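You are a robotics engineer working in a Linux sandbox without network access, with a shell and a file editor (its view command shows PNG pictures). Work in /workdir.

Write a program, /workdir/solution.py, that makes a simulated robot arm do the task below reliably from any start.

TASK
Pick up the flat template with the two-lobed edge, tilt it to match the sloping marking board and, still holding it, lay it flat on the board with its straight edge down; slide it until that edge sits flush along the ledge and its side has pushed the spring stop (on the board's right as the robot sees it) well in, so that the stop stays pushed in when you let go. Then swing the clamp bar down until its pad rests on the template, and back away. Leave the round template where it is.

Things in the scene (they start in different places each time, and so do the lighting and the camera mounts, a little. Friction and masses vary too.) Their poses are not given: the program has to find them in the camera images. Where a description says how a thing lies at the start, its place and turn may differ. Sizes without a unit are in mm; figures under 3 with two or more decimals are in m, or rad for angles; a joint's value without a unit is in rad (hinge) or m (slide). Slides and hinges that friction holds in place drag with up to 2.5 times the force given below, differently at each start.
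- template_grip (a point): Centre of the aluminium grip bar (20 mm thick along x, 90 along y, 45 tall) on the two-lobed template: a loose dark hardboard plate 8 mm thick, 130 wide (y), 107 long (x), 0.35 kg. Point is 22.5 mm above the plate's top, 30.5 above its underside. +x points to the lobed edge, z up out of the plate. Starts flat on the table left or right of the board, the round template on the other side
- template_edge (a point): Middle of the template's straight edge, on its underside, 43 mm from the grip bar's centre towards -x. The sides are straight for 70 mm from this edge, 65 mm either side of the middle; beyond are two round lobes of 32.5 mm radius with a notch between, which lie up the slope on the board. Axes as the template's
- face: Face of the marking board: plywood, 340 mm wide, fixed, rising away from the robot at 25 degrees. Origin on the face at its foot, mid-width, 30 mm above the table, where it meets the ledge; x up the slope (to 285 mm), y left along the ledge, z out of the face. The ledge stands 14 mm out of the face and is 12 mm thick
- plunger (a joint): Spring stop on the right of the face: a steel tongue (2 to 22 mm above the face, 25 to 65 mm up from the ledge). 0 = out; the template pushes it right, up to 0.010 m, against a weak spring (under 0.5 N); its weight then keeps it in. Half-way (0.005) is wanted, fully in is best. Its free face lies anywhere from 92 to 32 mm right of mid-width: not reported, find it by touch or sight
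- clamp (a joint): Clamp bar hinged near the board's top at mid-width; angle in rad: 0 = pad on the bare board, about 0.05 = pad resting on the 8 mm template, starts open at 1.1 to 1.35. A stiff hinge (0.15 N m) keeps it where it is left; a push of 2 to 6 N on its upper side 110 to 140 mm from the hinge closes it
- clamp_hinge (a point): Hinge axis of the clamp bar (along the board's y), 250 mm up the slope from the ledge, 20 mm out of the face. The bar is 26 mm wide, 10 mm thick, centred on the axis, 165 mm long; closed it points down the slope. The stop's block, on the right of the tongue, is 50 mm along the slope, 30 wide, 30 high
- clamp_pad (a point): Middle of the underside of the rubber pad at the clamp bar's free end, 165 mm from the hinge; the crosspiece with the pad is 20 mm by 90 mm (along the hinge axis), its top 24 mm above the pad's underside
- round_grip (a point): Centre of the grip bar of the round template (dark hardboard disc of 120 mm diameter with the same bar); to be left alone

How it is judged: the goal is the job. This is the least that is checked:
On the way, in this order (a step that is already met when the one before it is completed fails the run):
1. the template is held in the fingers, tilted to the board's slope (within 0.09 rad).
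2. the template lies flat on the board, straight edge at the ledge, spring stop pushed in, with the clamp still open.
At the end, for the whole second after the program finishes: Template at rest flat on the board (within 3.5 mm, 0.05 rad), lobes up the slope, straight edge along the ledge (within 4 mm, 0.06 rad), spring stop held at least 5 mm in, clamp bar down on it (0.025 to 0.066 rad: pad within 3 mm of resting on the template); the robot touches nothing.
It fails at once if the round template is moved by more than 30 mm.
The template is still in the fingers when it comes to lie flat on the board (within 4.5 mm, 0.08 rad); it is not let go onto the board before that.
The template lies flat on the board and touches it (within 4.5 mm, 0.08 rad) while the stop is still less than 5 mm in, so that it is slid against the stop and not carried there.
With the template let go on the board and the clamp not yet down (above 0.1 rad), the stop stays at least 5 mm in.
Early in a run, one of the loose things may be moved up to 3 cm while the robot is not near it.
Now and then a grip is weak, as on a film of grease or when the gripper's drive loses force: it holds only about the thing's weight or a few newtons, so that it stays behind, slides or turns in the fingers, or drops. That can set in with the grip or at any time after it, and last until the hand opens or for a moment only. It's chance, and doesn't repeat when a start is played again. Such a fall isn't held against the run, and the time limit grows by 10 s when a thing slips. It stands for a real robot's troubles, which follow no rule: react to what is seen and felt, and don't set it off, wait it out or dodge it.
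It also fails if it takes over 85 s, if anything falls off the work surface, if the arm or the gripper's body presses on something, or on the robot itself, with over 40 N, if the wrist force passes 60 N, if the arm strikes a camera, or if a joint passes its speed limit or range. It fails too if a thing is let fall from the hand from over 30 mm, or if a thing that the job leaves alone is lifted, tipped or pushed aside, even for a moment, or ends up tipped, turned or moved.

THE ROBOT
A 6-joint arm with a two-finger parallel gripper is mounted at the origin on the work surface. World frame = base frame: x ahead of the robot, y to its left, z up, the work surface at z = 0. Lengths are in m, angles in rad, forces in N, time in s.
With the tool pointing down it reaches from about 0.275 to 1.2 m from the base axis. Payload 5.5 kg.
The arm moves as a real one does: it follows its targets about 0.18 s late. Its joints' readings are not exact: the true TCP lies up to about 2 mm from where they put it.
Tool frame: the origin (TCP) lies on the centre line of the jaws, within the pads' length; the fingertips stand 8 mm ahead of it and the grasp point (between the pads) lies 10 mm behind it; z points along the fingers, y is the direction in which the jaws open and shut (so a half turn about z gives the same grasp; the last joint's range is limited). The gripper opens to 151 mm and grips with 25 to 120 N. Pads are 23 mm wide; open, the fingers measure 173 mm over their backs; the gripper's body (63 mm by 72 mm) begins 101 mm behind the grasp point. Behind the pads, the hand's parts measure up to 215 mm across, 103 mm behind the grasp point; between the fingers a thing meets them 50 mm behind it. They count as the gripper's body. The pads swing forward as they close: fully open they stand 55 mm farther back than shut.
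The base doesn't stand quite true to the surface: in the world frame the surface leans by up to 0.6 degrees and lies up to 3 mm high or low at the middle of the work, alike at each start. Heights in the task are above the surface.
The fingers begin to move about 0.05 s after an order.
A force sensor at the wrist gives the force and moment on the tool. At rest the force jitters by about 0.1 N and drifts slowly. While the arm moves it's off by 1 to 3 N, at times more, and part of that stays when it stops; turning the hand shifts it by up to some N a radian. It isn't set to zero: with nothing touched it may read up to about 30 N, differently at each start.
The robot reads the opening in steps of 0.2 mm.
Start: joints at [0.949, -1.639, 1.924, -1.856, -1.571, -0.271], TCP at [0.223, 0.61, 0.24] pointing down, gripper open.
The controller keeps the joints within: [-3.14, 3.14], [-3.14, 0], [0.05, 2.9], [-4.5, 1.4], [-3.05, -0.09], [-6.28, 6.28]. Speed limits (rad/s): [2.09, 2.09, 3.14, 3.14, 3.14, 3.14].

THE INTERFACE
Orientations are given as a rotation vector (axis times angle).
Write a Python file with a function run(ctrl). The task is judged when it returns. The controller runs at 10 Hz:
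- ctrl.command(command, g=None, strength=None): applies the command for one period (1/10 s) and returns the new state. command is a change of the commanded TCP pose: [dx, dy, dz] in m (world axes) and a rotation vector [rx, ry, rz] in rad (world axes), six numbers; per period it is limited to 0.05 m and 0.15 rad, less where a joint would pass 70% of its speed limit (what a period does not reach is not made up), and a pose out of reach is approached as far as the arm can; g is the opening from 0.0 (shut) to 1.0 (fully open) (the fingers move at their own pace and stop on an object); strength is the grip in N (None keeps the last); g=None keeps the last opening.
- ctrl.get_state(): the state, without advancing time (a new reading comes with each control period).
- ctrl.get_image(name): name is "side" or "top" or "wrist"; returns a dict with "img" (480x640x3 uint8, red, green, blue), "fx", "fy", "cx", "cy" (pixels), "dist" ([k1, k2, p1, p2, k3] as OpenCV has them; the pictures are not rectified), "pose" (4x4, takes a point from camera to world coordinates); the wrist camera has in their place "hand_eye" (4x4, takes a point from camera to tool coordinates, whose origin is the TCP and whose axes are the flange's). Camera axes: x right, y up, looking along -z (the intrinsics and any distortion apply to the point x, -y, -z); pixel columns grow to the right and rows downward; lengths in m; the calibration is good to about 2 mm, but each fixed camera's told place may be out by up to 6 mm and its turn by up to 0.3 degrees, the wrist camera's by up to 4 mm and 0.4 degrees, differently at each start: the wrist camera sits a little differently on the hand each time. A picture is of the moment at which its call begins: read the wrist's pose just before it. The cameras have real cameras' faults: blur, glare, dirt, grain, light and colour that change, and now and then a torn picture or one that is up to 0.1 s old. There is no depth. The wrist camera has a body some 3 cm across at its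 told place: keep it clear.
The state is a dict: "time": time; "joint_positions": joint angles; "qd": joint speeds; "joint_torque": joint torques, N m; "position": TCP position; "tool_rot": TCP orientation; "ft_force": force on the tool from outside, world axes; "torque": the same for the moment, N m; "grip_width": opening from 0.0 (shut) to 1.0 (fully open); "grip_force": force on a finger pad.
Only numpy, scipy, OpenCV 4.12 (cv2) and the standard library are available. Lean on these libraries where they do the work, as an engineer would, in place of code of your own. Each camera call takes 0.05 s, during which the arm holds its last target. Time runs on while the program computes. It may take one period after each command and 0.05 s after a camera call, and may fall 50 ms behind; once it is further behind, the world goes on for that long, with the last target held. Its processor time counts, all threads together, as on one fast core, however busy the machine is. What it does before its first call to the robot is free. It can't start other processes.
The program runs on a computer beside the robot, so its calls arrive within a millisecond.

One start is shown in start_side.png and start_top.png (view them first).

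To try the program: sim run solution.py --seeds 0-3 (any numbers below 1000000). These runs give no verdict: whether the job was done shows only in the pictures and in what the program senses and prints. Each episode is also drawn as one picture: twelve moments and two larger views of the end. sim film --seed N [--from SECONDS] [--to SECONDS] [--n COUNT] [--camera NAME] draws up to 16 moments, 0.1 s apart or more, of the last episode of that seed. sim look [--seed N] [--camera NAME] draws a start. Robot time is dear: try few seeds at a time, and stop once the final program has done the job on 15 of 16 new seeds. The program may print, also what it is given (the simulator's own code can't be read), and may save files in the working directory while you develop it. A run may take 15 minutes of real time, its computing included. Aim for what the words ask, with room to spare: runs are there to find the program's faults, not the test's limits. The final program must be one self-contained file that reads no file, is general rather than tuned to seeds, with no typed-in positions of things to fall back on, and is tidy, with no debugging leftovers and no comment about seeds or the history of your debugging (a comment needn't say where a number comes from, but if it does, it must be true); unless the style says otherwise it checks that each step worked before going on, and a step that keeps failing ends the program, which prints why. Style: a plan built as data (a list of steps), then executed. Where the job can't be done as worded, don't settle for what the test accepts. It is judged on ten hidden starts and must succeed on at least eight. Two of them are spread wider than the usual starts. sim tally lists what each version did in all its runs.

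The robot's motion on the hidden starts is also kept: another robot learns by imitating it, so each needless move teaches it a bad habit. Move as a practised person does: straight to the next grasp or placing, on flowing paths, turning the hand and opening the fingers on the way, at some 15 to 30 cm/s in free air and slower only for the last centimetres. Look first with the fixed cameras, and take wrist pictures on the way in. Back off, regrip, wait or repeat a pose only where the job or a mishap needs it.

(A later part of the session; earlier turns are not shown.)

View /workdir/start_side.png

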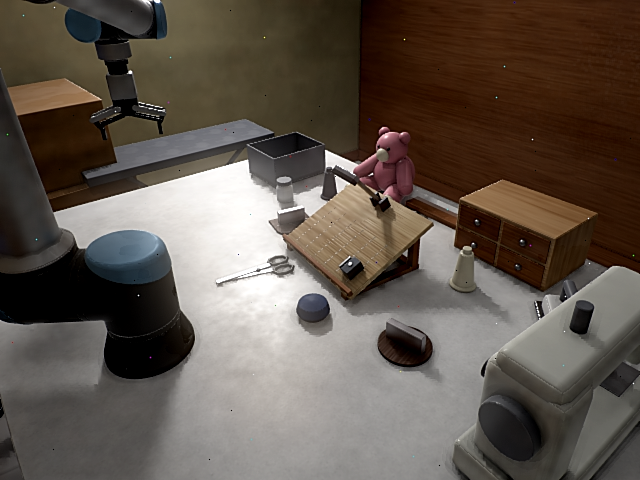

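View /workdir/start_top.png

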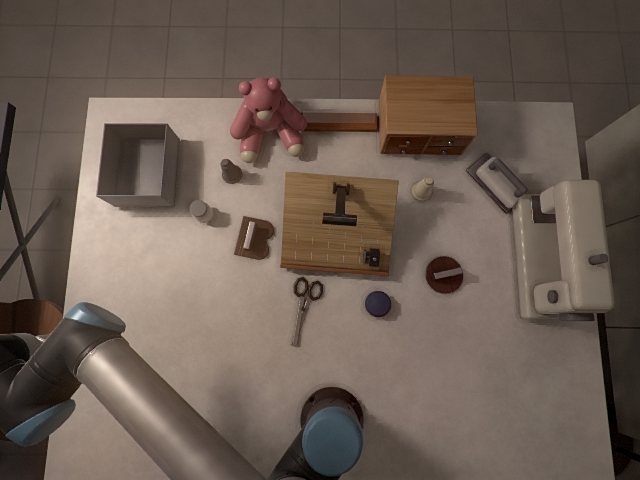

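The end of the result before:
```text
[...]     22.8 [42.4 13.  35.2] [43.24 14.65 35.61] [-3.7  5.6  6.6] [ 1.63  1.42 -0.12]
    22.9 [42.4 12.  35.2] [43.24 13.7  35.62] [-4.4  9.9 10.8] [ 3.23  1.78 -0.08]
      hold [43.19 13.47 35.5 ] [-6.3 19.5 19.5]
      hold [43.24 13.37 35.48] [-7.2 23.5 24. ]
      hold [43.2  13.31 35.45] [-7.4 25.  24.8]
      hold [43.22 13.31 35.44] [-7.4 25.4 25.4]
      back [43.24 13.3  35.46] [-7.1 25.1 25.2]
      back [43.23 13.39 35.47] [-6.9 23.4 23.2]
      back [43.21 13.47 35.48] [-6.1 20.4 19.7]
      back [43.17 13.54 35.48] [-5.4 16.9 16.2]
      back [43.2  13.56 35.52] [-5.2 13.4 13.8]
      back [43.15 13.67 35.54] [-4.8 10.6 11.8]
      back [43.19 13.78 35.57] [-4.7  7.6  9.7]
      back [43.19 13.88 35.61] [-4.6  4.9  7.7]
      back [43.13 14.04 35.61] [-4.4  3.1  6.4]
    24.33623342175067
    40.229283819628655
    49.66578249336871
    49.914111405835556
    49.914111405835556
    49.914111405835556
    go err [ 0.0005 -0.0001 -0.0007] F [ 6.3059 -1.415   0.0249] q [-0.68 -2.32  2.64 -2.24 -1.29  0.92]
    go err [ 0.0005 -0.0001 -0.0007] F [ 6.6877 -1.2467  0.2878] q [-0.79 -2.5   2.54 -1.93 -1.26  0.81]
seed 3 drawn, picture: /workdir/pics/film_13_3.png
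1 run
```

```bash
cd /workdir; cat > dev/t2.py <<'E'
import pickle,time,sys; sys.path.insert(0,'dev')
from vis import *
shots,B,T,y=pickle.load(open('data/explore.pk','rb'))
ims=[]
for n,s in shots.items():
    v=View(s[0],s[1]); im=v.img[...,::-1].copy(); cv2.putText(im,n,(10,30),0,1,(0,0,255),2)
    if n in('hover','low','up60'):
        for sh,P in ((FACE,B),(BLOCK,B@pose((0,y,0)))): draw(im,v,sh,P,(0,255,0))
    if n[:2] in ('h2','h1','h6','h0'):
        for sh,P in ((PLATE,T),(BAR,T)): draw(im,v,sh,P,(0,255,0))
    ims.append(im)
ims+= [ims[0]*0]*2
cv2.imwrite('pics/m0.png',np.vstack([np.hstack(ims[2*r:2*r+2]) for r in range(3)]))
cv2.imwrite('pics/m1.png',np.vstack([np.hstack(ims[6+3*r:9+3*r]) for r in range(3)]))
E
python3 dev/t2.py
```

View /workdir/pics/film_13_3.png

View /workdir/pics/m0.png

View /workdir/pics/m1.png

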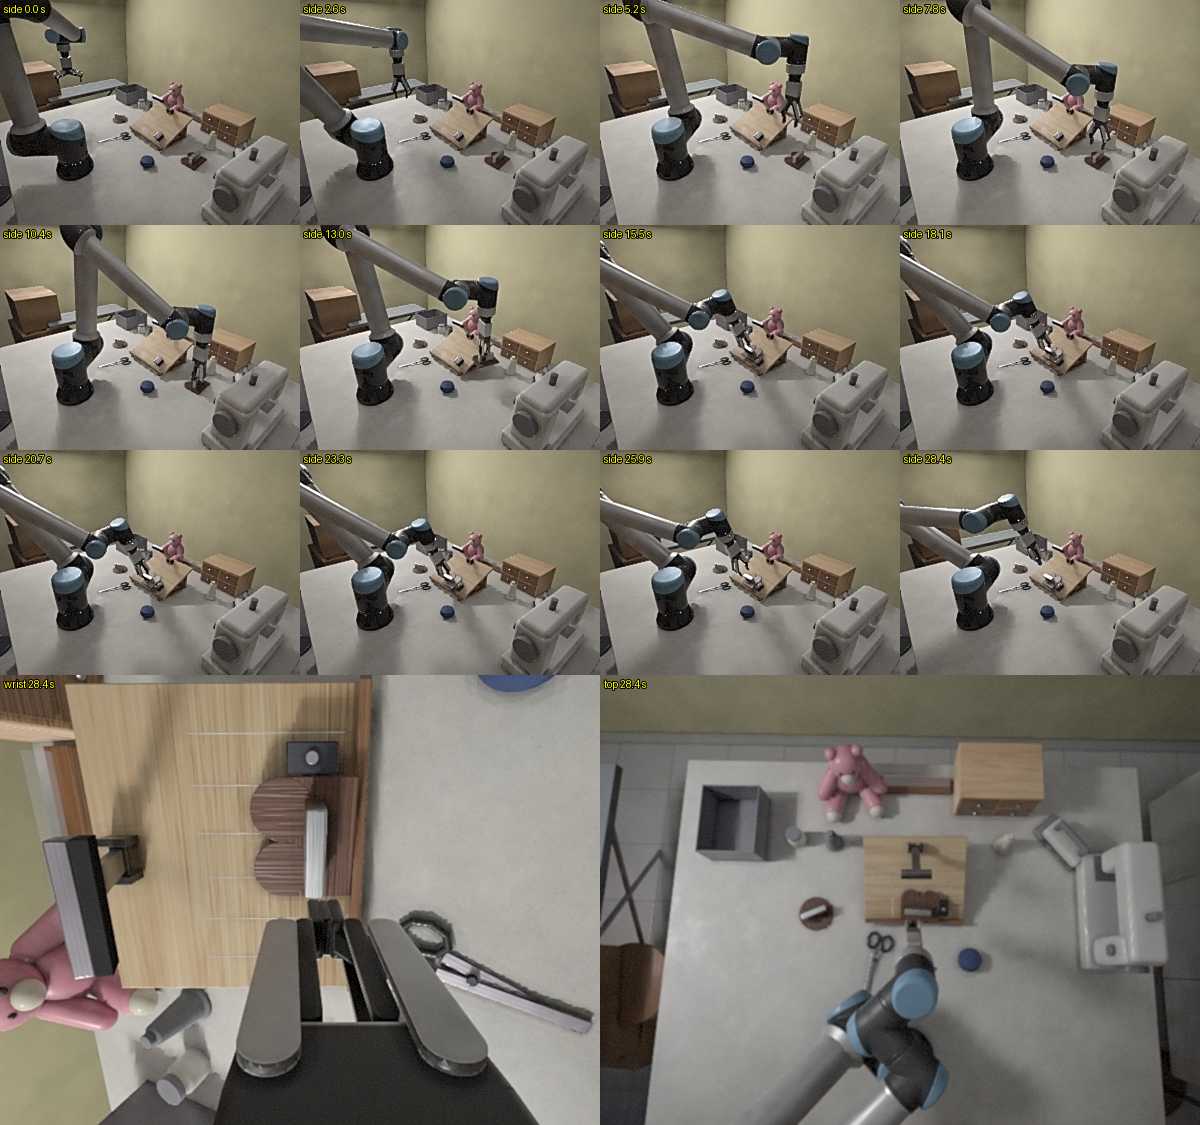

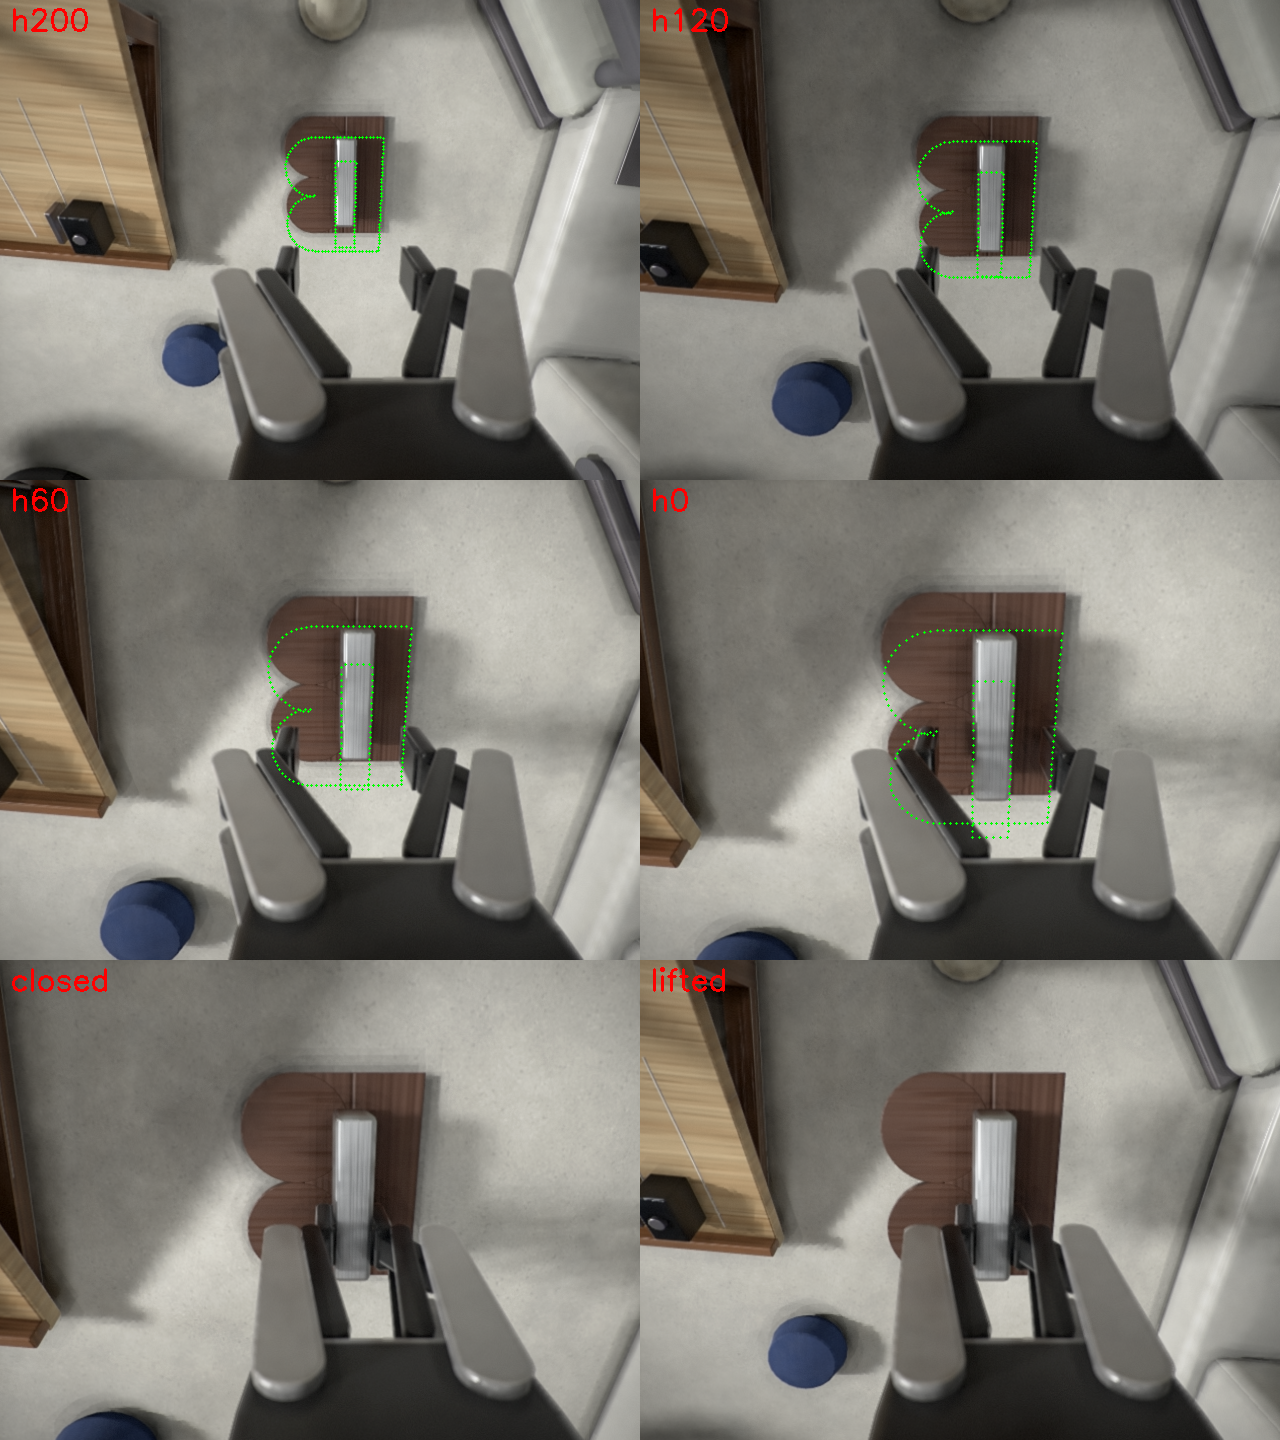

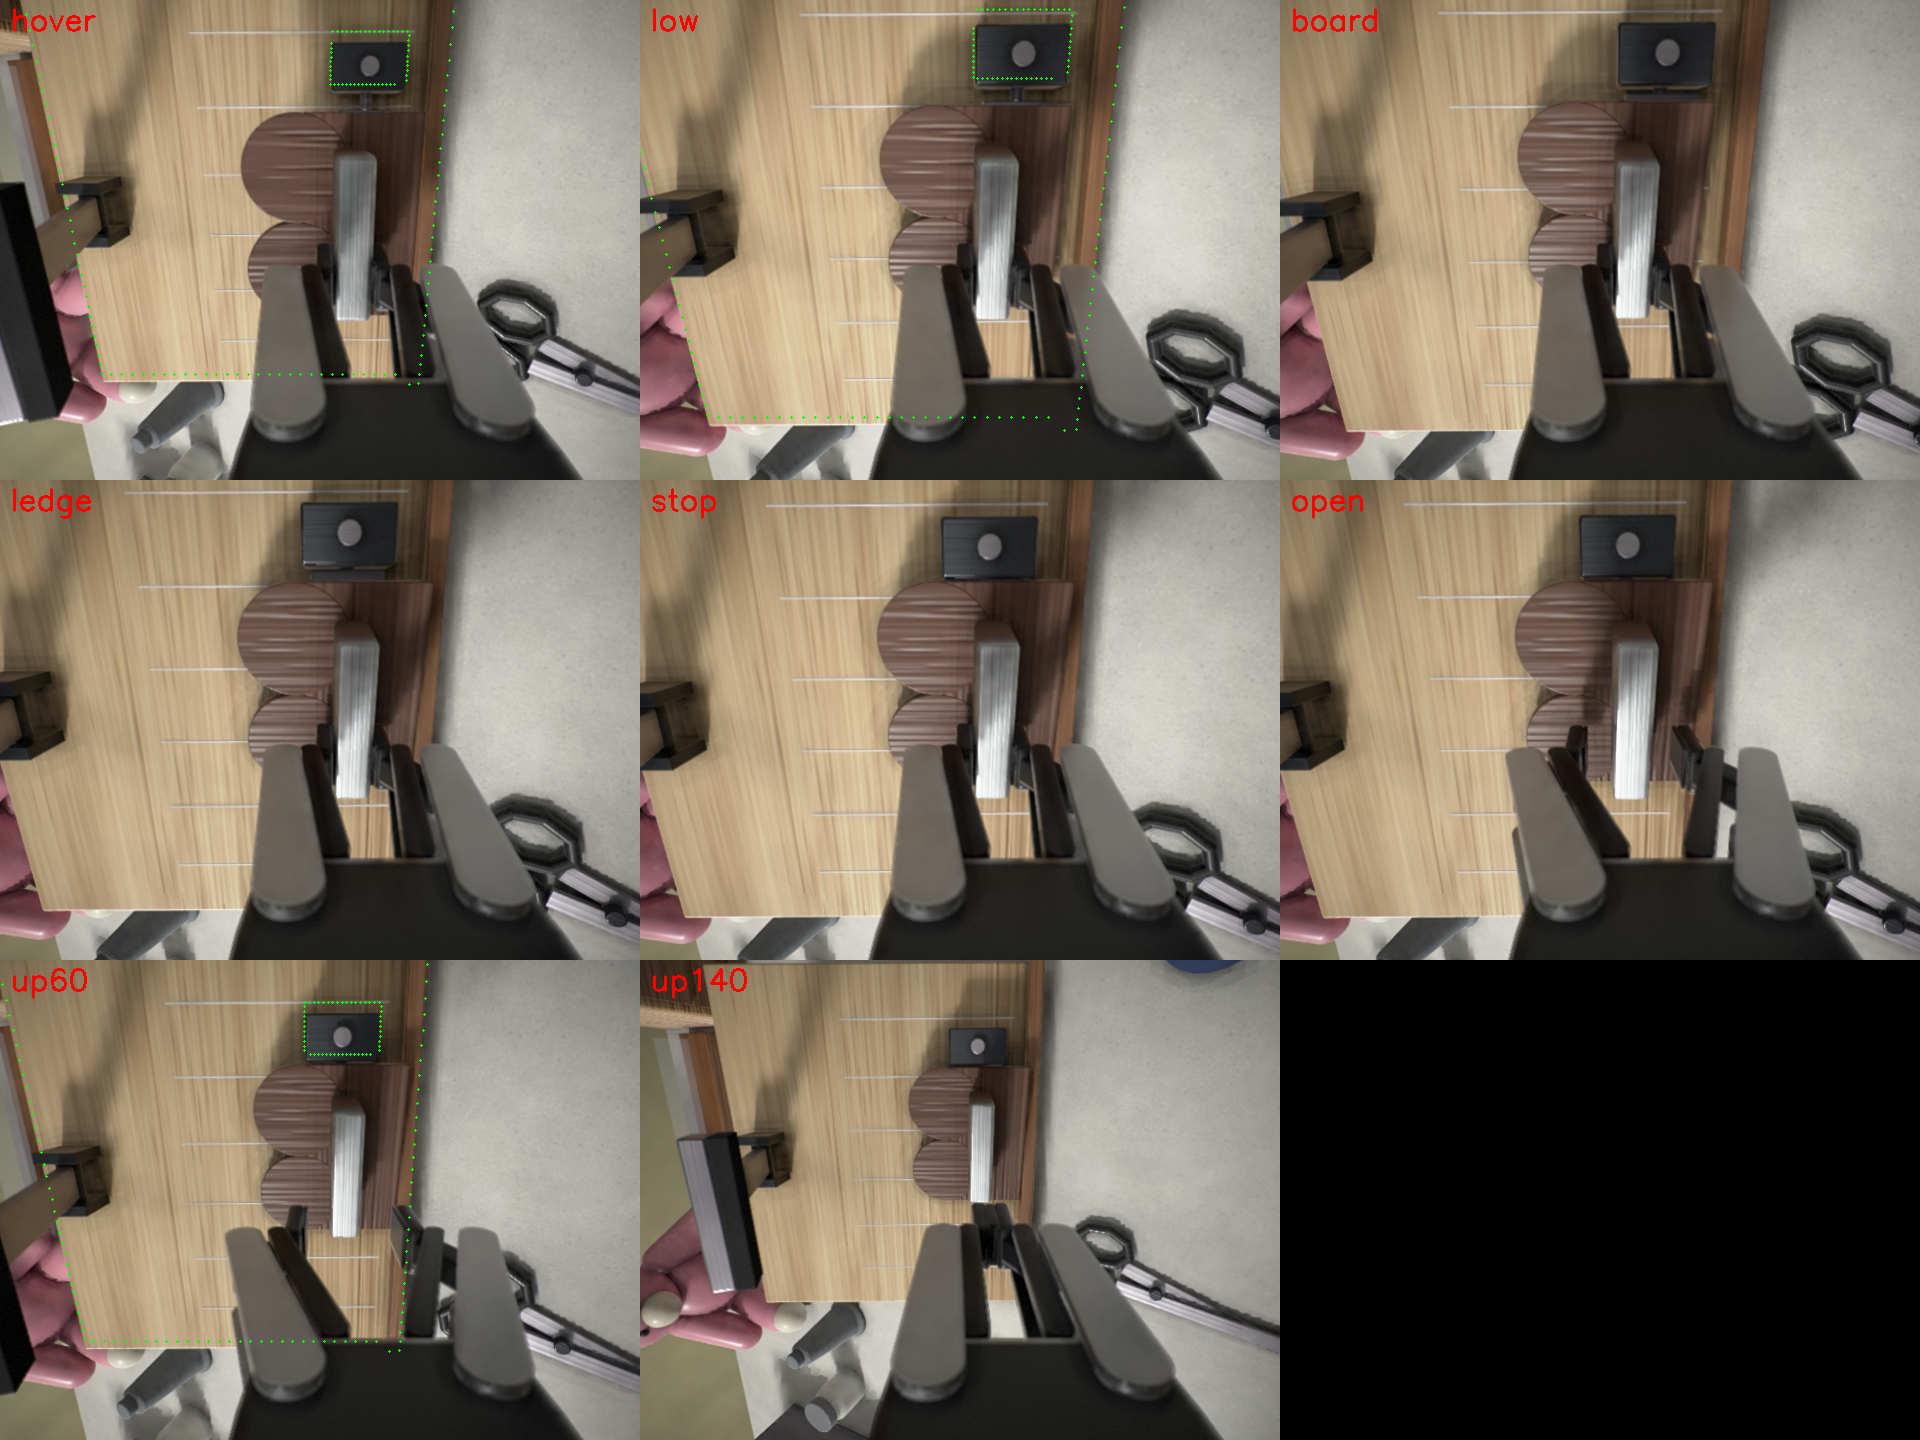

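```bash
cd /workdir; cat > solution.py <<'E'
"""Lay the two-lobed template on the marking board, seat it against ledge and stop, and clamp it.

The job is the list PLAN at the end of the file. Things are found by matching their known
outlines to edges in the pictures; the last millimetres of every contact are found by touch.
Poses are 4x4 matrices. The template's frame lies on its underside, below the grip bar's centre.
"""
from collections import Counter, namedtuple
from itertools import product

import cv2
import numpy as np
from numpy.linalg import inv, norm
from scipy.optimize import least_squares

cv2.setNumThreads(1)

MM = 1e-3
PERIOD = 0.1
X, Y, Z = np.eye(3)

# The things
SLOPE = np.radians(25)
FOOT_HEIGHT = 30 * MM
EDGE_TO_BAR = 43 * MM
HALF_WIDTH = 65 * MM
STOP_TRAVEL = 10 * MM
SEATED_GAP = 4 * MM             # from the stop's block to the template's side, stop fully in
CLAMP_RESTING = 0.05
PUSH_RADIUS = 125 * MM

# The robot
FULL_OPENING = 151 * MM
OPEN = 56 * MM
GRIP_STRENGTH = 80
GRASP_HEIGHT = 26 * MM          # of the TCP above the template's underside
FINGERTIP = 8 * MM
TIP_HALF_THICKNESS = 8 * MM
WRIST_TO_TCP = 0.39
SHOULDER_OFFSET = 0.174
STIFFNESS = np.array([6, 14, 35]) / MM      # of hand and template along the board's axes, N/m

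# Motion
FAST, NEAR, SLIDE, CREEP = 0.28, 0.10, 0.025, 0.006
ACCELERATION = 0.6
TURN_RATE, BASE_RATE, LAST_JOINT_RATE = 1.3, 1.2, 1.9
TURN_RADIUS = 0.15              # path length that one radian of turn counts as
BUMP_FORCE = 18
TRIES = 4


class Failed(Exception):
    """A step did not have the effect it should have."""


def require(condition, complaint):
    if not condition:
        raise Failed(complaint)


# ---------------------------------------------------------------- geometry

def pose(xyz=(0, 0, 0), rotvec=(0, 0, 0)):
    T = np.eye(4)
    T[:3, :3] = cv2.Rodrigues(np.array(rotvec, float))[0]
    T[:3, 3] = xyz
    return T


def level(x, y, yaw, z=0):
    return pose((x, y, z), (0, 0, yaw))


def rotvec_of(T):
    return cv2.Rodrigues(T[:3, :3])[0].ravel()


def yaw_of(T):
    return np.arctan2(T[1, 0], T[0, 0])


def apply(T, points):
    return np.asarray(points) @ T[:3, :3].T + T[:3, 3]


def board_at(x, y, yaw):
    return level(x, y, yaw, FOOT_HEIGHT) @ pose(rotvec=-SLOPE * Y)


def footing(board):
    """The level frame on the table below the board's origin."""
    return level(board[0, 3], board[1, 3], yaw_of(board))


def clamp_at(board, angle):
    """The frame of the clamp bar, which runs from the hinge along -x."""
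    return board @ pose((250 * MM, 0, 20 * MM), angle * Y)


POINT_DOWN = pose(rotvec=np.pi * X)
# Jaws across the bar, with the wrist camera on the template's right, where it will see the stop.
GRASP = level(0, 0, -np.pi / 2, GRASP_HEIGHT) @ POINT_DOWN


def to_coords(T, near_yaw):
    """A tool pose as (x, y, z, lean about x, lean about y, yaw), which can be interpolated."""
    axis = np.cross(Z, -T[:3, 2])
    lean = axis * np.arctan2(norm(axis), -T[2, 2]) / max(norm(axis), 1e-9)
    yaw = yaw_of(pose(rotvec=-lean) @ T)
    return np.r_[T[:3, 3], lean[:2], near_yaw + (yaw - near_yaw + np.pi) % (2 * np.pi) - np.pi]


def from_coords(c):
    return pose(c[:3], (c[3], c[4], 0)) @ level(0, 0, c[5]) @ POINT_DOWN


def base_angle(c):
    """About where the arm's first joint stands for the tool coordinates c."""
    x, y = c[..., 0] + WRIST_TO_TCP * np.sin(c[..., 4]), c[..., 1] - WRIST_TO_TCP * np.sin(c[..., 3])
    return np.arctan2(y, x) - np.arcsin(np.minimum(SHOULDER_OFFSET / np.hypot(x, y), 1))


# ---------------------------------------------------------------- outlines

class Prism:
    """An upright solid over a counter-clockwise polygon (mm), with points along its outline."""

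    def __init__(self, corners, low, high, spacing):
        corners = np.array([*corners, corners[0]]) * MM
        sides = np.diff(corners, axis=0)
        along = np.r_[0, np.cumsum(norm(sides, axis=1))]
        at = np.arange(spacing * MM / 2, along[-1], spacing * MM)
        side = np.searchsorted(along, at) - 1
        self.tangent = sides[side] / norm(sides[side], axis=1, keepdims=True)
        self.normal = self.tangent @ [[0, -1], [1, 0]]
        self.xy = corners[side] + self.tangent * (at - along[side])[:, None]
        self.low, self.high = low * MM, high * MM

    def silhouette(self, eye):
        facing = np.sum((eye[:2] - self.xy) * self.normal, axis=1) > 0
        return np.c_[self.xy, np.where(facing, self.low, self.high)]


def rectangle(x0, x1, y0, y1):
    return [(x0, y0), (x1, y0), (x1, y1), (x0, y1)]


LOBE = np.array([(31.5 + 32.5 * np.sin(a), -32.5 * np.cos(a)) for a in np.linspace(0, np.pi, 25)])
PLATE = Prism([(-43, -65), *(LOBE - (0, 32.5)), *(LOBE[1:] + (0, 32.5)), (-43, 65)], 0, 8, 4)
BLOCK = Prism(rectangle(20, 70, -30, 0), 0, 30, 3)
CROSSPIECE = Prism(rectangle(-175, -155, -45, 45), -20, 4, 4)
FACE = Prism(rectangle(-12, 285, -170, 170), -12, 0, 8)
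FACE.high = np.where(FACE.xy[:, 0] < 0, 14 * MM, 0)     # the ledge stands out of the face

# Weights on log(red, green, blue) that make a thing stand out above its surroundings
WOOD = np.float32([2, 0, -2])
HARDBOARD = np.float32([0.6, -1, -0.6])
STEEL = np.float32([-1.5, -0.7, 1.2])

Match = namedtuple("Match", "score pose")


class View:
    """One picture, rectified, with the means to compare outlines with it."""

    def __init__(self, shot, tool=None, opening=0):
        K = np.array([[shot["fx"], 0, shot["cx"]], [0, shot["fy"], shot["cy"]], [0, 0, 1]])
        camera = shot["pose"] if tool is None else tool @ shot["hand_eye"]
        self.tool = tool
        self.eye = camera[:3, 3]
        self.P = K @ inv(camera @ np.diag([1, -1, -1, 1]))[:3]
        image = cv2.undistort(shot["img"], K, np.asarray(shot["dist"], float)).astype(np.float32)
        self.log = cv2.log(cv2.GaussianBlur(image, (0, 0), 0.7) + 12)
        self.clear = np.zeros(image.shape[:2], np.uint8)
        self.clear[5:-5, 5:-5] = 1
        self.tolerance = 1.0 if tool is None else 1.5       # pixels
        if tool is not None:
            half = opening / MM / 2
            rim = [(15, half + 12, 9), (22, half + 30, -20), (24, 48, -112), (-40, 60, -150)]
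            hand = np.array([(x, side * y, z) for x, y, z in rim for side in (-1, 1)]) * MM
            hull = cv2.convexHull(self.project(apply(tool, hand)).astype(np.int32))
            cv2.fillConvexPoly(self.clear, hull, 0)

    def project(self, points):
        q = points @ self.P[:, :3].T + self.P[:, 3]
        return q[:, :2] / np.maximum(q[:, 2:], 1e-3)

    def outline(self, shape, T):
        """The outline's points in clear view: in the shape's frame, as pixels, and their normals."""
        points = shape.silhouette(apply(inv(T), self.eye))
        pixels = self.project(apply(T, points))
        along = self.project(apply(T, points + np.pad(shape.tangent, ((0, 0), (0, 1))) * MM)) - pixels
        normals = along @ [[0, 1], [-1, 0]] / (norm(along, axis=1, keepdims=True) + 1e-9)
        column, row = np.clip(pixels, 0, np.array(self.clear.shape[::-1]) - 1).astype(int).T
        seen = self.clear[row, column] > 0
        return points[seen], pixels[seen], normals[seen]

    def edges(self, pixels, normals, colour, reach):
        """Offset and strength of the likeliest edge within `reach` pixels along each normal."""
        if not len(pixels):
            return np.zeros(0), np.zeros(0)
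        offsets = np.arange(-reach - 1, reach + 1.1, 0.5)
        profile = 0
        for aside in (-1, 0, 1):
            starts = pixels + aside * normals @ [[0, 1], [-1, 0]]
            lines = (starts[:, None] + offsets[:, None] * normals[:, None]).astype(np.float32)
            profile = profile + cv2.remap(self.log, lines, None, cv2.INTER_LINEAR,
                                          borderMode=cv2.BORDER_REPLICATE) @ colour / 3
        offsets, fall = offsets[2:-2], profile[:, :-4] - profile[:, 4:]
        best = (fall * np.exp(-0.5 * (offsets / reach) ** 2)).argmax(axis=1)[:, None]
        strength = np.take_along_axis(fall, best, axis=1)
        weight = np.maximum(fall - 0.6 * strength, 1e-9) * (abs(offsets - offsets[best]) <= 1.5)
        return weight @ offsets / weight.sum(axis=1), strength[:, 0]

    def score(self, shape, T, colour, slack=1):
        """The share of the visible outline that lies on an edge, 0 to 1."""
        _, pixels, normals = self.outline(shape, T)
        tolerance = slack * self.tolerance
        offset, strength = self.edges(pixels, normals, colour, 3 * tolerance)
        hits = np.clip(strength / 0.1, 0, 1) / (1 + (offset / tolerance) ** 4)
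        return hits.sum() / max(len(hits), 0.35 * len(shape.xy))

    def fit(self, shape, colour, place, start, reaches):
        """Refine the parameters of the pose place(*parameters) until the outline lies on edges."""
        x = np.array(start, float)
        for reach in reaches:
            points, pixels, normals = self.outline(shape, place(*x))
            offset, strength = self.edges(pixels, normals, colour, reach)
            found = strength > 0.05
            if found.sum() < 12:
                break
            moved = [self.project(apply(place(*(x + 1e-4 * e)), points)) for e in np.eye(len(x))]
            J = np.array([np.sum((m - pixels) * normals, axis=1)[found] / 1e-4 for m in moved]).T
            x += least_squares(lambda d: J @ d - offset[found], 0 * x, jac=lambda d: J.copy(),
                               loss="cauchy", f_scale=max(0.5, reach / 4), x_scale="jac", max_nfev=8).x
        return Match(self.score(shape, place(*x), colour), place(*x))

    def sweep(self, plane, extent, outlines, colour, cell, count):
        """The best few (x, y, outline index) for flat outlines anywhere in a part of a plane."""
        x0, x1, y0, y1 = extent
        H = self.P @ plane[:, [0, 1, 3]] @ [[cell, 0, x0], [0, cell, y0], [0, 0, 1]]
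        size = int((x1 - x0) / cell), int((y1 - y0) / cell)
        flat, clear = (cv2.warpPerspective(layer, H, size, flags=cv2.INTER_LINEAR | cv2.WARP_INVERSE_MAP)
                       for layer in (self.log @ colour, self.clear))
        slope = np.dstack(np.gradient(cv2.GaussianBlur(flat, (0, 0), 0.8))[::-1])
        slope *= clear[..., None] / (norm(slope, axis=2, keepdims=True) + 0.06)
        radius = int(max(abs(xy).max() for xy, _ in outlines) / cell) + 2
        scores = []
        for xy, normals in outlines:
            kernel = np.zeros((2 * radius + 1, 2 * radius + 1, 2), np.float32)
            column, row = (np.rint(xy / cell).astype(int) + radius).T
            np.add.at(kernel, (row, column), -normals / len(normals))
            scores.append(cv2.matchTemplate(slope, kernel, cv2.TM_CCORR))
        best, which = np.max(scores, axis=0), np.argmax(scores, axis=0)
        peaks = []
        for _ in range(count):
            column, row = cv2.minMaxLoc(best)[3]
            peaks.append((x0 + (column + radius) * cell, y0 + (row + radius) * cell, which[row, column]))
            cv2.circle(best, (column, row), int(15 * MM / cell), -1, -1)
        return peaks


# ---------------------------------------------------------------- finding things

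WORKSPACE = (0.1, 1.1, -0.75, 0.75)
ALL_YAWS = np.linspace(-np.pi, np.pi, 48, endpoint=False)
CONVINCING = 0.7
PLAUSIBLE = 0.55


def best_of(matches):
    return max(matches, key=lambda match: match.score)


def find_board(view):
    """Search a fixed camera's picture for the board."""
    middle = np.array([140 * MM, 0, 0])
    ahead, _, height = apply(board_at(0, 0, 0), middle)
    yaws = np.arange(-0.6, 0.61, 0.04)
    outlines = []
    for yaw in yaws:
        T = board_at(np.mean(WORKSPACE[:2]) - ahead, 0, yaw)
        rays = apply(T, FACE.silhouette(apply(inv(T), view.eye))) - view.eye
        flat = view.eye + rays * (height - view.eye[2]) / rays[:, 2:]
        outlines.append(((flat - apply(T, middle))[:, :2], FACE.normal @ level(0, 0, -yaw)[:2, :2]))
    starts = [(x - ahead * np.cos(yaws[k]), y - ahead * np.sin(yaws[k]), yaws[k])
              for x, y, k in view.sweep(pose(height * Z), WORKSPACE, outlines, WOOD, 6 * MM, 3)]
    return best_of(view.fit(FACE, WOOD, board_at, start, (5, 3, 2)) for start in starts)


def refine_board(view, board):
    """Correct the board's pose in a wrist picture."""
    def place(x, y, yaw, z):
        return board @ pose((x, y, z), (0, 0, yaw))
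    return view.fit(FACE, WOOD, place, np.zeros(4), (18, 10, 5, 3))


def find_block(view, board, sides, reaches):
    """The stop's block, tried at the given places along the ledge."""
    def place(y):
        return board @ pose(y * Y)
    start = max(sides, key=lambda y: view.score(BLOCK, place(y), STEEL, slack=1.5))
    return view.fit(BLOCK, STEEL, place, [start], reaches)


def find_clamp(view, board, angles):
    """The score and angle at which the clamp's crosspiece fits the picture best."""
    return max((view.score(CROSSPIECE, clamp_at(board, a), STEEL, slack=1.5), a) for a in angles)


def find_template(view, plane, extent, yaws=ALL_YAWS, colour=HARDBOARD, count=4):
    """Search a part of a plane for the template lying on it."""
    def place(*parameters):
        return plane @ level(*parameters)
    outlines = [(PLATE.xy @ R, PLATE.normal @ R) for R in (level(0, 0, -yaw)[:2, :2] for yaw in yaws)]
    peaks = view.sweep(plane @ pose(6 * MM * Z), extent, outlines, colour, 4 * MM, count)
    if view.tool is None:
        return best_of(view.fit(PLATE, colour, place, (x, y, yaws[k]), (3, 2, 2)) for x, y, k in peaks)
    # From close by the template's size also tells how far away it is.
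    return best_of(view.fit(PLATE, colour, place, (x, y, yaws[k], 0), (9, 5, 3)) for x, y, k in peaks)


def find_template_near(view, guess):
    return find_template(view, guess, (-0.13, 0.13, -0.13, 0.13), np.linspace(-0.36, 0.36, 7), count=2)


def find_template_in_hand(view, held):
    """The gripped template, which can only have slid along the pads and turned between them."""
    def place(y, z, roll):
        return view.tool @ held @ pose((0, y, z + 35 * MM), roll * X) @ pose(-35 * MM * Z)
    match = view.fit(PLATE, HARDBOARD, place, np.zeros(3), (6, 4, 3))
    if match.score > CONVINCING:
        return match
    starts = sorted(product(np.arange(-30, 31, 10) * MM, np.array([-24, -12, 0, 10]) * MM, (-0.3, 0, 0.3)),
                    key=lambda start: -view.score(PLATE, place(*start), HARDBOARD, slack=4))
    return best_of([match, *(view.fit(PLATE, HARDBOARD, place, s, (14, 8, 4, 3)) for s in starts[:3])])


# ---------------------------------------------------------------- moving

Waypoint = namedtuple("Waypoint", "pose speed rounding", defaults=(FAST, 0))
PATH_METRIC = np.array([1, 1, 1, TURN_RADIUS, TURN_RADIUS, TURN_RADIUS])


def timed_path(corners, waypoints, end_speed):
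    """Coordinates for each period along a polyline with rounded corners, and the length left."""
    legs = np.diff(corners, axis=0)
    lengths = norm(legs * PATH_METRIC, axis=1) + 1e-9
    u = np.linspace(0, 1, 40)[1:, None]
    points, limits, used = [corners[:1]], [], 0
    for i, waypoint in enumerate(waypoints):
        corner, here = corners[i + 1], points[-1][-1]
        following = min(i + 1, len(legs) - 1)
        cut = min(waypoint.rounding, lengths[i] - used)
        used = min(waypoint.rounding, 0.6 * lengths[following])
        enter = corner - legs[i] * cut / lengths[i]
        leave = corner + legs[following] * used / lengths[following]
        points += [here + u * (enter - here), (1 - u) ** 2 * enter + 2 * u * (1 - u) * corner + u ** 2 * leave]
        limits += [waypoint.speed] * 2 * len(u)
    points = np.vstack(points)
    moving = norm(np.diff(points, axis=0) * PATH_METRIC, axis=1) > 1e-7
    points, limits = points[np.r_[True, moving]], np.array(limits)[moving]
    if len(points) < 3:
        return [(corners[-1], 0)]

    steps, swing = np.diff(points, axis=0), np.diff(base_angle(points))
    ds = norm(steps * PATH_METRIC, axis=1)
    least_time = np.max([norm(steps[:, :3], axis=1) / limits, norm(steps[:, 3:], axis=1) / TURN_RATE,
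                         abs(swing) / BASE_RATE, abs(swing - steps[:, 5]) / LAST_JOINT_RATE], axis=0)
    bend = norm(np.diff(steps * PATH_METRIC / ds[:, None], axis=0), axis=1) / ((ds[1:] + ds[:-1]) / 2)
    speed = np.r_[0, np.minimum((ds / least_time)[1:], np.sqrt(2 * ACCELERATION / (bend + 1e-9))), end_speed]
    s = np.r_[0, np.cumsum(ds)]
    gain = 2 * ACCELERATION * s
    speed = np.sqrt(np.maximum(0, np.minimum(
        np.minimum.accumulate(speed ** 2 - gain) + gain,
        np.minimum.accumulate((speed ** 2 + gain)[::-1])[::-1] - gain)))
    t = np.r_[0, np.cumsum(2 * ds / (speed[1:] + speed[:-1]))]
    at = np.interp(np.linspace(0, t[-1], int(np.ceil(t[-1] / PERIOD)) + 1)[1:], t, s)
    return list(zip(np.array([np.interp(at, s, column) for column in points.T]).T, s[-1] - at))


class Arm:
    """The controller, with a record of the commanded pose."""

    def __init__(self, ctrl):
        self.ctrl = ctrl
        self.state = ctrl.get_state()
        self.coords = to_coords(self.tool, 0)
        self.goal = self.coords
        self.opening_wanted = None
        self.usual_force = self.force

    @property
    def tool(self):
        return pose(self.state["position"], self.state["tool_rot"])

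    @property
    def target(self):
        return from_coords(self.coords)

    @property
    def force(self):
        return np.array(self.state["ft_force"])

    @property
    def opening(self):
        return self.state["grip_width"] * FULL_OPENING

    def look(self, camera):
        if camera == "wrist":
            return View(self.ctrl.get_image(camera), self.tool, self.opening)
        return View(self.ctrl.get_image(camera))

    def step(self, coords):
        turn = rotvec_of(from_coords(coords) @ inv(self.target))
        g = None if self.opening_wanted is None else self.opening_wanted / FULL_OPENING
        self.state = self.ctrl.command(np.r_[coords[:3] - self.coords[:3], turn], g, GRIP_STRENGTH)
        self.coords = coords

    def nudge(self, offset):
        self.step(self.coords + np.r_[offset, 0, 0, 0])

    def move_fingers(self, opening):
        """Set the opening and wait until the fingers have arrived or grip something."""
        self.opening_wanted = opening
        for tick in range(15):
            before = self.opening
            self.step(self.coords)
            gripping = opening < before and self.state["grip_force"] > GRIP_STRENGTH / 2
            if gripping or abs(self.opening - opening) < 15 * MM * (opening > 0) \
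                    or (tick > 1 and abs(self.opening - before) < 0.3 * MM):
                return

    def corners(self, waypoints):
        """The waypoints' coordinates, turning the short way unless the last joint would run out."""
        corners = [self.coords]
        for waypoint in waypoints:
            c = to_coords(waypoint.pose, corners[-1][5])
            last_joint = (self.state["joint_positions"][5] + base_angle(c) - base_angle(self.coords)
                          - (c[5] - self.coords[5]))
            if abs(last_joint) > 6.05:
                c[5] += 2 * np.pi * np.sign(last_joint)
            corners.append(c)
        return np.array(corners)

    def retarget(self, T):
        """Bend the path now being followed so that it ends at T."""
        self.goal = to_coords(T, self.goal[5])

    def follow(self, waypoints, end_speed=0):
        """Move through the waypoints, yielding the path length left after every period."""
        corners = self.corners(waypoints)
        self.goal, shift, usual = corners[-1], np.zeros(6), self.force
        path = timed_path(corners, waypoints, end_speed)
        while path:
            lacking = self.goal - corners[-1] - shift
            size = norm(lacking * PATH_METRIC)
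            shift = shift + lacking * (1 if size < MM else min(0.6, 12 * MM / size))
            coords, left = path[0]
            if size < MM + left / 4:        # a large correction is made before going further
                path.pop(0)
            self.step(coords + shift)
            if norm(self.force - usual) > BUMP_FORCE:
                self.give_way(self.force - usual)
                raise Failed("the hand met something on its way")
            usual = usual + 0.2 * (self.force - usual)
            yield left

    def move(self, waypoints, end_speed=0):
        for _ in self.follow(waypoints, end_speed):
            pass

    def give_way(self, push):
        self.step(to_coords(pose(2 * MM * push / norm(push)) @ self.tool, self.coords[5]))
        for _ in range(3):
            self.step(self.coords)

    def feel(self, frame, axis, zero, force, expected, margin, keep=(0, 0, 0)):
        """Move along -axis of the frame until pushed back with `force`; say whether that happened.

        Contact is expected within `margin` of the distance `expected`, and the hand creeps there.
        Along the other axes it keeps pressing with the forces in `keep`, counted from `zero`.
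        """
        R, keep, along = frame[:3, :3], np.array(keep), np.eye(3)[axis]
        gone = 0
        while gone < expected + 2 * margin:
            felt = (self.force - zero) @ R
            if felt[axis] > force:
                lead = (self.state["position"] - self.coords[:3]) @ R[:, axis]
                self.nudge(R[:, axis] * self.relief(lead, felt[axis], axis))
                return True
            creep = CREEP * PERIOD * np.sqrt(STIFFNESS[2] / STIFFNESS[axis])
            advance = np.clip(expected - margin - gone, creep, SLIDE * PERIOD)
            self.nudge(R @ (0.25 * (keep > 0) * (felt - keep) / STIFFNESS - advance * along))
            gone += advance
        return False

    def relief(self, lead, felt, axis):
        return max(lead, 0)


# ---------------------------------------------------------------- the steps

class Job:
    """What is known of the scene, and the steps that change it."""

    def __init__(self, ctrl):
        self.arm = Arm(ctrl)
        self.board = None           # pose of the board's face
        self.block = None           # y on the board of the left side of the stop's block
        self.clamp = None           # angle of the open clamp
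        self.template = None        # pose of the template while it is not held
        self.held = None            # its pose in the tool frame while it is
        self.laid = False           # it lies on the board, put there by the hand
        self.zero = None            # wrist force just before it touched the board

    # -- helpers

    def on_board(self, T):
        return inv(self.board) @ T

    def seat(self):
        """Where the template's frame belongs, in the board's frame."""
        return np.array([EDGE_TO_BAR, self.block + SEATED_GAP + HALF_WIDTH, 0])

    def off_seat(self):
        """How far the held template is commanded to be from its seat."""
        return self.on_board(self.arm.target @ self.held)[:3, 3] - self.seat()

    def landing(self, height):
        """The tool pose that holds the template parallel to the face, clear of ledge and stop."""
        return self.board @ pose(self.seat() + (9 * MM, STOP_TRAVEL + 11 * MM, height)) @ inv(self.held)

    def require_grip(self):
        require(14 * MM < self.arm.opening < 25 * MM, "the template is not in the fingers")

    def watch_grip(self, view):
        """Follow the template's place in the hand; return how far it has slipped."""
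        match = find_template_in_hand(view, self.held)
        held = inv(view.tool) @ match.pose
        change = inv(self.held) @ held
        slip = max(norm(change[:3, 3]), HALF_WIDTH * norm(rotvec_of(change)))
        if match.score < PLAUSIBLE or slip < 2.5 * MM:
            return 0
        self.held = held
        return slip

    def watch_board(self, view):
        board = refine_board(view, self.board)
        if board.score > 0.4 and norm(self.on_board(board.pose)[:3, 3]) < 30 * MM:
            self.board = board.pose
            block = find_block(view, self.board, self.block + np.arange(-8, 9, 2) * MM, (3, 2))
            if block.score > 0.4:
                self.block = self.on_board(block.pose)[1, 3]

    def require_seated(self, template):
        T = self.on_board(template)
        x, y, _ = T[:3, 3] - self.seat()
        require(abs(x) < 3.5 * MM and abs(yaw_of(T)) < 0.04, "the template is not along the ledge")
        require(y < 3.5 * MM, "the stop is not pushed in")

    def around_clamp(self, start, end):
        """A waypoint in front of the board if the straight way would pass close to the open clamp."""
        frame = footing(self.board)
        a, b = apply(inv(frame), [start[:3, 3], end[:3, 3]])
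        if a[1] * b[1] > 0 or min(abs(a[1]), abs(b[1])) < 0.1:
            return []
        share = a[1] / (a[1] - b[1])
        if a[0] + share * (b[0] - a[0]) < -0.05:
            return []
        c0, c1 = self.arm.corners([Waypoint(end)])
        via = c0 + share * (c1 - c0)
        via[:2] = apply(frame, (-0.07, 0, 0))[:2]
        return [Waypoint(from_coords(via), FAST, 0.18)]

    def fingertips_on_clamp(self, angle, gap=0):
        """The tool pose in which the shut fingertips are `gap` off the clamp bar's upper side."""
        bar = clamp_at(self.board, angle)
        T = footing(self.board) @ pose(rotvec=0.25 * angle * Y) @ GRASP
        corner = TIP_HALF_THICKNESS * T[:3, 1] * np.tanh(5 * T[:3, 1] @ bar[:3, 2])
        T[:3, 3] = apply(bar, (-PUSH_RADIUS, 0, 5 * MM + gap)) + corner - FINGERTIP * T[:3, 2]
        return T

    # -- the job

    def survey(self):
        top = self.arm.look("top")
        board = find_board(top)
        require(board.score > PLAUSIBLE, "the board is not to be seen")
        self.board = board.pose
        block = find_block(top, self.board, np.arange(-120, -36, 2) * MM, (2, 2))
        self.block = self.on_board(block.pose)[1, 3]
        score, self.clamp = find_clamp(top, self.board, np.arange(1.0, 1.46, 0.01))
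        require(min(block.score, score) > 0.4, "the stop or the clamp is not to be seen")
        template = find_template(top, np.eye(4), WORKSPACE)
        if template.score < CONVINCING:
            template = best_of([template, find_template(top, np.eye(4), WORKSPACE, colour=WOOD),
                                find_template(self.arm.look("side"), np.eye(4), WORKSPACE)])
        require(template.score > PLAUSIBLE, "the two-lobed template is not to be seen")
        self.template = template.pose

    def reach(self):
        arm = self.arm
        arm.opening_wanted = OPEN
        above, close = (self.template @ pose(height * Z) @ GRASP for height in (0.15, 0.035))
        path = [*self.around_clamp(arm.target, above), Waypoint(above, FAST, 0.08),
                Waypoint(close, 0.2), Waypoint(self.template @ GRASP, NEAR)]
        looks, seen = [0.17, 0.10, 0.06], False
        for left in arm.follow(path):
            if looks and left < looks[0]:
                looks.pop(0)
                match = find_template_near(arm.look("wrist"), self.template)
                if match.score > CONVINCING:
                    moved = inv(self.template) @ match.pose
                    self.template = self.template @ level(moved[0, 3], moved[1, 3], yaw_of(moved))
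                    arm.retarget(self.template @ GRASP)
                    seen = True
                require(seen or looks, "the template is not where it was seen")

    def grip(self):
        self.arm.move_fingers(0)
        self.require_grip()
        view = self.arm.look("wrist")
        expected = view.tool @ inv(GRASP)
        match = view.fit(PLATE, HARDBOARD, lambda *p: expected @ level(*p), np.zeros(4), (12, 6, 3, 3))
        self.held = inv(view.tool) @ (match.pose if match.score > PLAUSIBLE else expected)

    def carry(self):
        arm = self.arm
        x, y, z = apply(inv(footing(self.board)), (arm.target @ self.held)[:3, 3])
        board_beside = FOOT_HEIGHT + np.tan(SLOPE) * max(x + 0.08, 0)
        lift = max(board_beside + 0.05, 0.12, z + 0.05) - z
        path = [Waypoint(pose(lift * Z) @ arm.target, FAST, lift - max(board_beside + 0.005 - z, 0.03)),
                Waypoint(self.landing(0.085), FAST, 0.045),
                Waypoint(self.landing(0.02), 0.15), Waypoint(self.landing(4 * MM), 0.05)]
        looks = [0.08, 0.045, 0.015]
        for left in arm.follow(path, end_speed=CREEP):
            self.require_grip()
            if looks and left < looks[0]:
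                looks.pop(0)
                view = arm.look("wrist")
                self.watch_grip(view)
                self.watch_board(view)
                arm.retarget(self.landing(4 * MM))
        self.zero = arm.force

    def lay_flat(self):
        touched = self.arm.feel(self.board, 2, self.zero, 5, self.off_seat()[2], 6 * MM)
        self.require_grip()
        require(touched, "the template did not meet the board")
        self.laid = True

    def slide_to_ledge(self):
        touched = self.arm.feel(self.board, 0, self.zero, 6, self.off_seat()[0], 4 * MM, keep=(0, 0, 5))
        require(touched, "the template did not meet the ledge")

    def push_stop(self):
        self.arm.feel(self.board, 1, self.zero, 10, self.off_seat()[1], 4 * MM, keep=(3, 0, 5))
        view = self.arm.look("wrist")
        self.watch_grip(view)
        self.watch_board(view)
        self.require_seated(view.tool @ self.held)

    def let_go(self):
        self.template = self.arm.tool @ self.held
        self.arm.move_fingers(46 * MM)
        require(self.arm.opening > 28 * MM, "the fingers did not open")

    def close_clamp(self):
        arm = self.arm
        clear = pose(0.06 * self.board[:3, 2]) @ arm.target
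        tip = apply(clamp_at(self.board, self.clamp), (-175 * MM, 0, 5 * MM))
        risen, over = clear.copy(), self.fingertips_on_clamp(self.clamp, 0.03)
        risen[2, 3] = over[2, 3] = tip[2] + 0.04
        swing = [Waypoint(self.fingertips_on_clamp(angle), 0.15, 0.008)
                 for angle in np.linspace(self.clamp, CLAMP_RESTING + 0.15, 10)]
        path = [Waypoint(clear, FAST, 0.02), Waypoint(risen, FAST, 0.05), Waypoint(over, FAST, 0.04), *swing,
                Waypoint(self.fingertips_on_clamp(CLAMP_RESTING, 5 * MM), 0.06)]
        checked = False
        for _ in arm.follow(path, end_speed=CREEP):
            if not checked and self.on_board(arm.tool)[2, 3] > 0.09:
                checked = True
                arm.opening_wanted = 0
                view = arm.look("wrist")
                self.watch_board(view)
                match = find_template_near(view, self.template)
                if match.score > CONVINCING:
                    self.require_seated(match.pose)
        require(arm.feel(self.board, 2, arm.force, 6, 5 * MM, 6 * MM), "the clamp's pad did not meet the template")

    def back_away(self):
        arm = self.arm
        arm.move([Waypoint(footing(self.board) @ pose((-0.04, 0, 0.13)) @ inv(footing(self.board)) @ arm.target)])
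        arm.step(arm.coords)
        score, angle = find_clamp(arm.look("wrist"), self.board, np.arange(0, 0.6, 0.02))
        print(score, angle)


Step = namedtuple("Step", "name action recovery resume", defaults=((), None))
PLAN = [
    Step("survey", Job.survey),
    Step("reach", Job.reach),
    Step("grip", Job.grip),
    Step("carry", Job.carry),
    Step("lay flat", Job.lay_flat),
    Step("slide to ledge", Job.slide_to_ledge),
    Step("push stop", Job.push_stop),
    Step("let go", Job.let_go),
    Step("close clamp", Job.close_clamp),
    Step("back away", Job.back_away),
]


def run(ctrl):
    job = Job(ctrl)
    for step in PLAN:
        try:
            step.action(job)
        except Failed as why:
            print(step.name, why)
            return
E
cat > dev/rec.py <<'E'
"""dev harness: runs solution.py, records everything"""
import sys,pickle,os,time,importlib.util
import numpy as np
sp=importlib.util.spec_from_file_location('solution','/workdir/solution.py'); S=importlib.util.module_from_spec(sp); sp.loader.exec_module(S)
np.set_printoptions(precision=2,suppress=True,linewidth=200)
LOG={'steps':[],'shots':[],'marks':[],'fits':[]}
class Rec:
    def __init__(s,c): s.c=c; s.st=None; s.hook=None
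    def get_state(s): s.st=s.c.get_state(); return s.st
    def command(s,cmd,g=None,strength=None):
        if s.hook: cmd,g,strength=s.hook(s,cmd,g,strength)
        s.st=s.c.command(cmd,g,strength); LOG['steps'].append((np.array(cmd),g,s.st,CUR[0])); return s.st
    def get_image(s,n):
        im=s.c.get_image(n); LOG['shots'].append((n,im,s.st,CUR[0])); return im
CUR=['']; J=[None]
def wrap(name):
    f=getattr(S,name)
    def g(*a,**k):
        t=time.process_time(); r=f(*a,**k); LOG['fits'].append((len(LOG['shots'])-1,name,tuple(r),time.process_time()-t)); return r
    setattr(S,name,g)
for n in ('find_board','refine_board','find_block','find_clamp','find_template','find_template_in_hand'): wrap(n)
def traced(step):
    def act(job):
        CUR[0]=step.name; J[0]=job
        try: return step.action(job)
        finally: LOG['marks'].append((step.name,job.arm.state['time'],len(LOG['steps']),{k:v for k,v in vars(job).items() if k!='arm'},job.arm.coords))
    return step._replace(action=act)
S.PLAN[:]=[traced(s) for s in S.PLAN]
def run(ctrl,hook=None):
    r=Rec(ctrl); r.hook=hook
    try: S.run(r)
    finally:
        key='%d_%d'%(time.time()%1e6,os.getpid())
        pickle.dump(LOG,open('/workdir/data/run_%s.pk'%key,'wb')); print('LOG',key)
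E
cat > dev/go.sh <<'E'
#!/bin/bash
# usage: go.sh seeds [program]
cd /workdir; sim run ${2:-dev/rec.py} --seeds $1 > data/out.txt; cat data/out.txt
awk '/^seed [0-9]+:/{s=$2; sub(":","",s)} /LOG/{print "mv data/run_"$2".pk data/r"s".pk"}' data/out.txt | sh
E
chmod +x dev/go.sh
cat > dev/an.py <<'E'
import sys,pickle; sys.path.insert(0,'/workdir')
from solution import *
np.set_printoptions(precision=1,suppress=True,linewidth=200)
verbose='-v' in sys.argv
for sd in [a for a in sys.argv[1:] if a[0]!='-']:
    L=pickle.load(open(f'data/r{sd}.pk','rb')); print('== seed',sd,' '.join('%s %.1f,'%m[:2] for m in L['marks']))
    fin=L['marks'][-1][3]; B=fin['board']; Bi=inv(B)
    print('board',(B[:3,3]*1e3),'yaw %.3f block %.1f clamp %.2f'%(yaw_of(B),fin['block']*1e3,fin['clamp']))
    for i,n,r,t in L['fits']:
        sh=L['shots'][i]; s=''
        if np.ndim(r[1]):
            T=Bi@r[1]
            if n=='find_template_in_hand': T=GRASP@inv(pose(sh[2]['position'],sh[2]['tool_rot']))@r[1]
            elif n=='find_template' and T[2,2]<.97: T=r[1]
            s='%s %s'%(T[:3,3]*1e3,rotvec_of(T)*1e3)
        else: s='%.3f'%r[1]
        print('  %5.1f %-11s %-5s %-22s %.2f %s (%d ms)'%(sh[2]['time'],sh[3],sh[0],n,r[0],s,t*1e3))
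    for m in L['marks']:
        if m[0]=='grip' and m[3]['held'] is not None: T=GRASP@m[3]['held']; print('  held',T[:3,3]*1e3,rotvec_of(T)*1e3)
    if verbose:
        z=fin['zero']
        for k,(c,g,st,name) in enumerate(L['steps']):
            if name in('lay flat','slide to ledge','push stop','let go') or (name in('close clamp','back away') and '-c' in sys.argv) or '-a' in sys.argv:
                print('%5.1f %-14s'%(st['time'],name),'cmd',c[:3]@B[:3,:3]*1e3,'pos',apply(Bi,st['position'])*1e3,'F',(st['ft_force']-(z if z is not None else 0))@B[:3,:3],'w %.1f gf %.0f'%(st['grip_width']*151,st['grip_force']))
E
dev/go.sh 3; python3 dev/an.py 3 -v -c
```

```text
seed 3: ran (7.67 s, 0.42 s of it while the program computed)
  peaks (forces smoothed over 0.04 s; joint_speed as a share of its limit): {'wrist_N': 24.49, 'joint_speed': 0.37}
  printed:
    carry the hand met something on its way
    LOG 225287_6715
seed 3 drawn, picture: /workdir/pics/film_14_3.png
1 run
== seed 3 survey 0.0, reach 5.5, grip 5.8, carry 6.4,
board [461.4 -26.6  30. ] yaw 0.020 block -81.4 clamp 1.29
    0.0 survey      top   find_board             0.96 [0. 0. 0.] [0. 0. 0.] (91 ms)
    0.0 survey      top   find_block             0.53 [  0.  -81.4   0. ] [0. 0. 0.] (12 ms)
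    0.0 survey      top   find_clamp             0.84 1.290 (11 ms)
    0.0 survey      top   find_template          0.97 [ 548.5 -368.6    0. ] [   0.     0.  1698.7] (251 ms)
    4.4 reach       wrist find_template          0.97 [ 569.9 -372.9   -2.4] [   0.     0.  1700.5] (12 ms)
    4.6 reach       wrist find_template          0.96 [ 569.1 -372.8   -0.5] [   0.     0.  1697.9] (16 ms)
    4.9 reach       wrist find_template          0.97 [ 568.8 -373.     0.4] [   0.     0.  1699.5] (11 ms)
  held [ 0.  -0.1 -0.2] [-0.   0.  -1.6]
```

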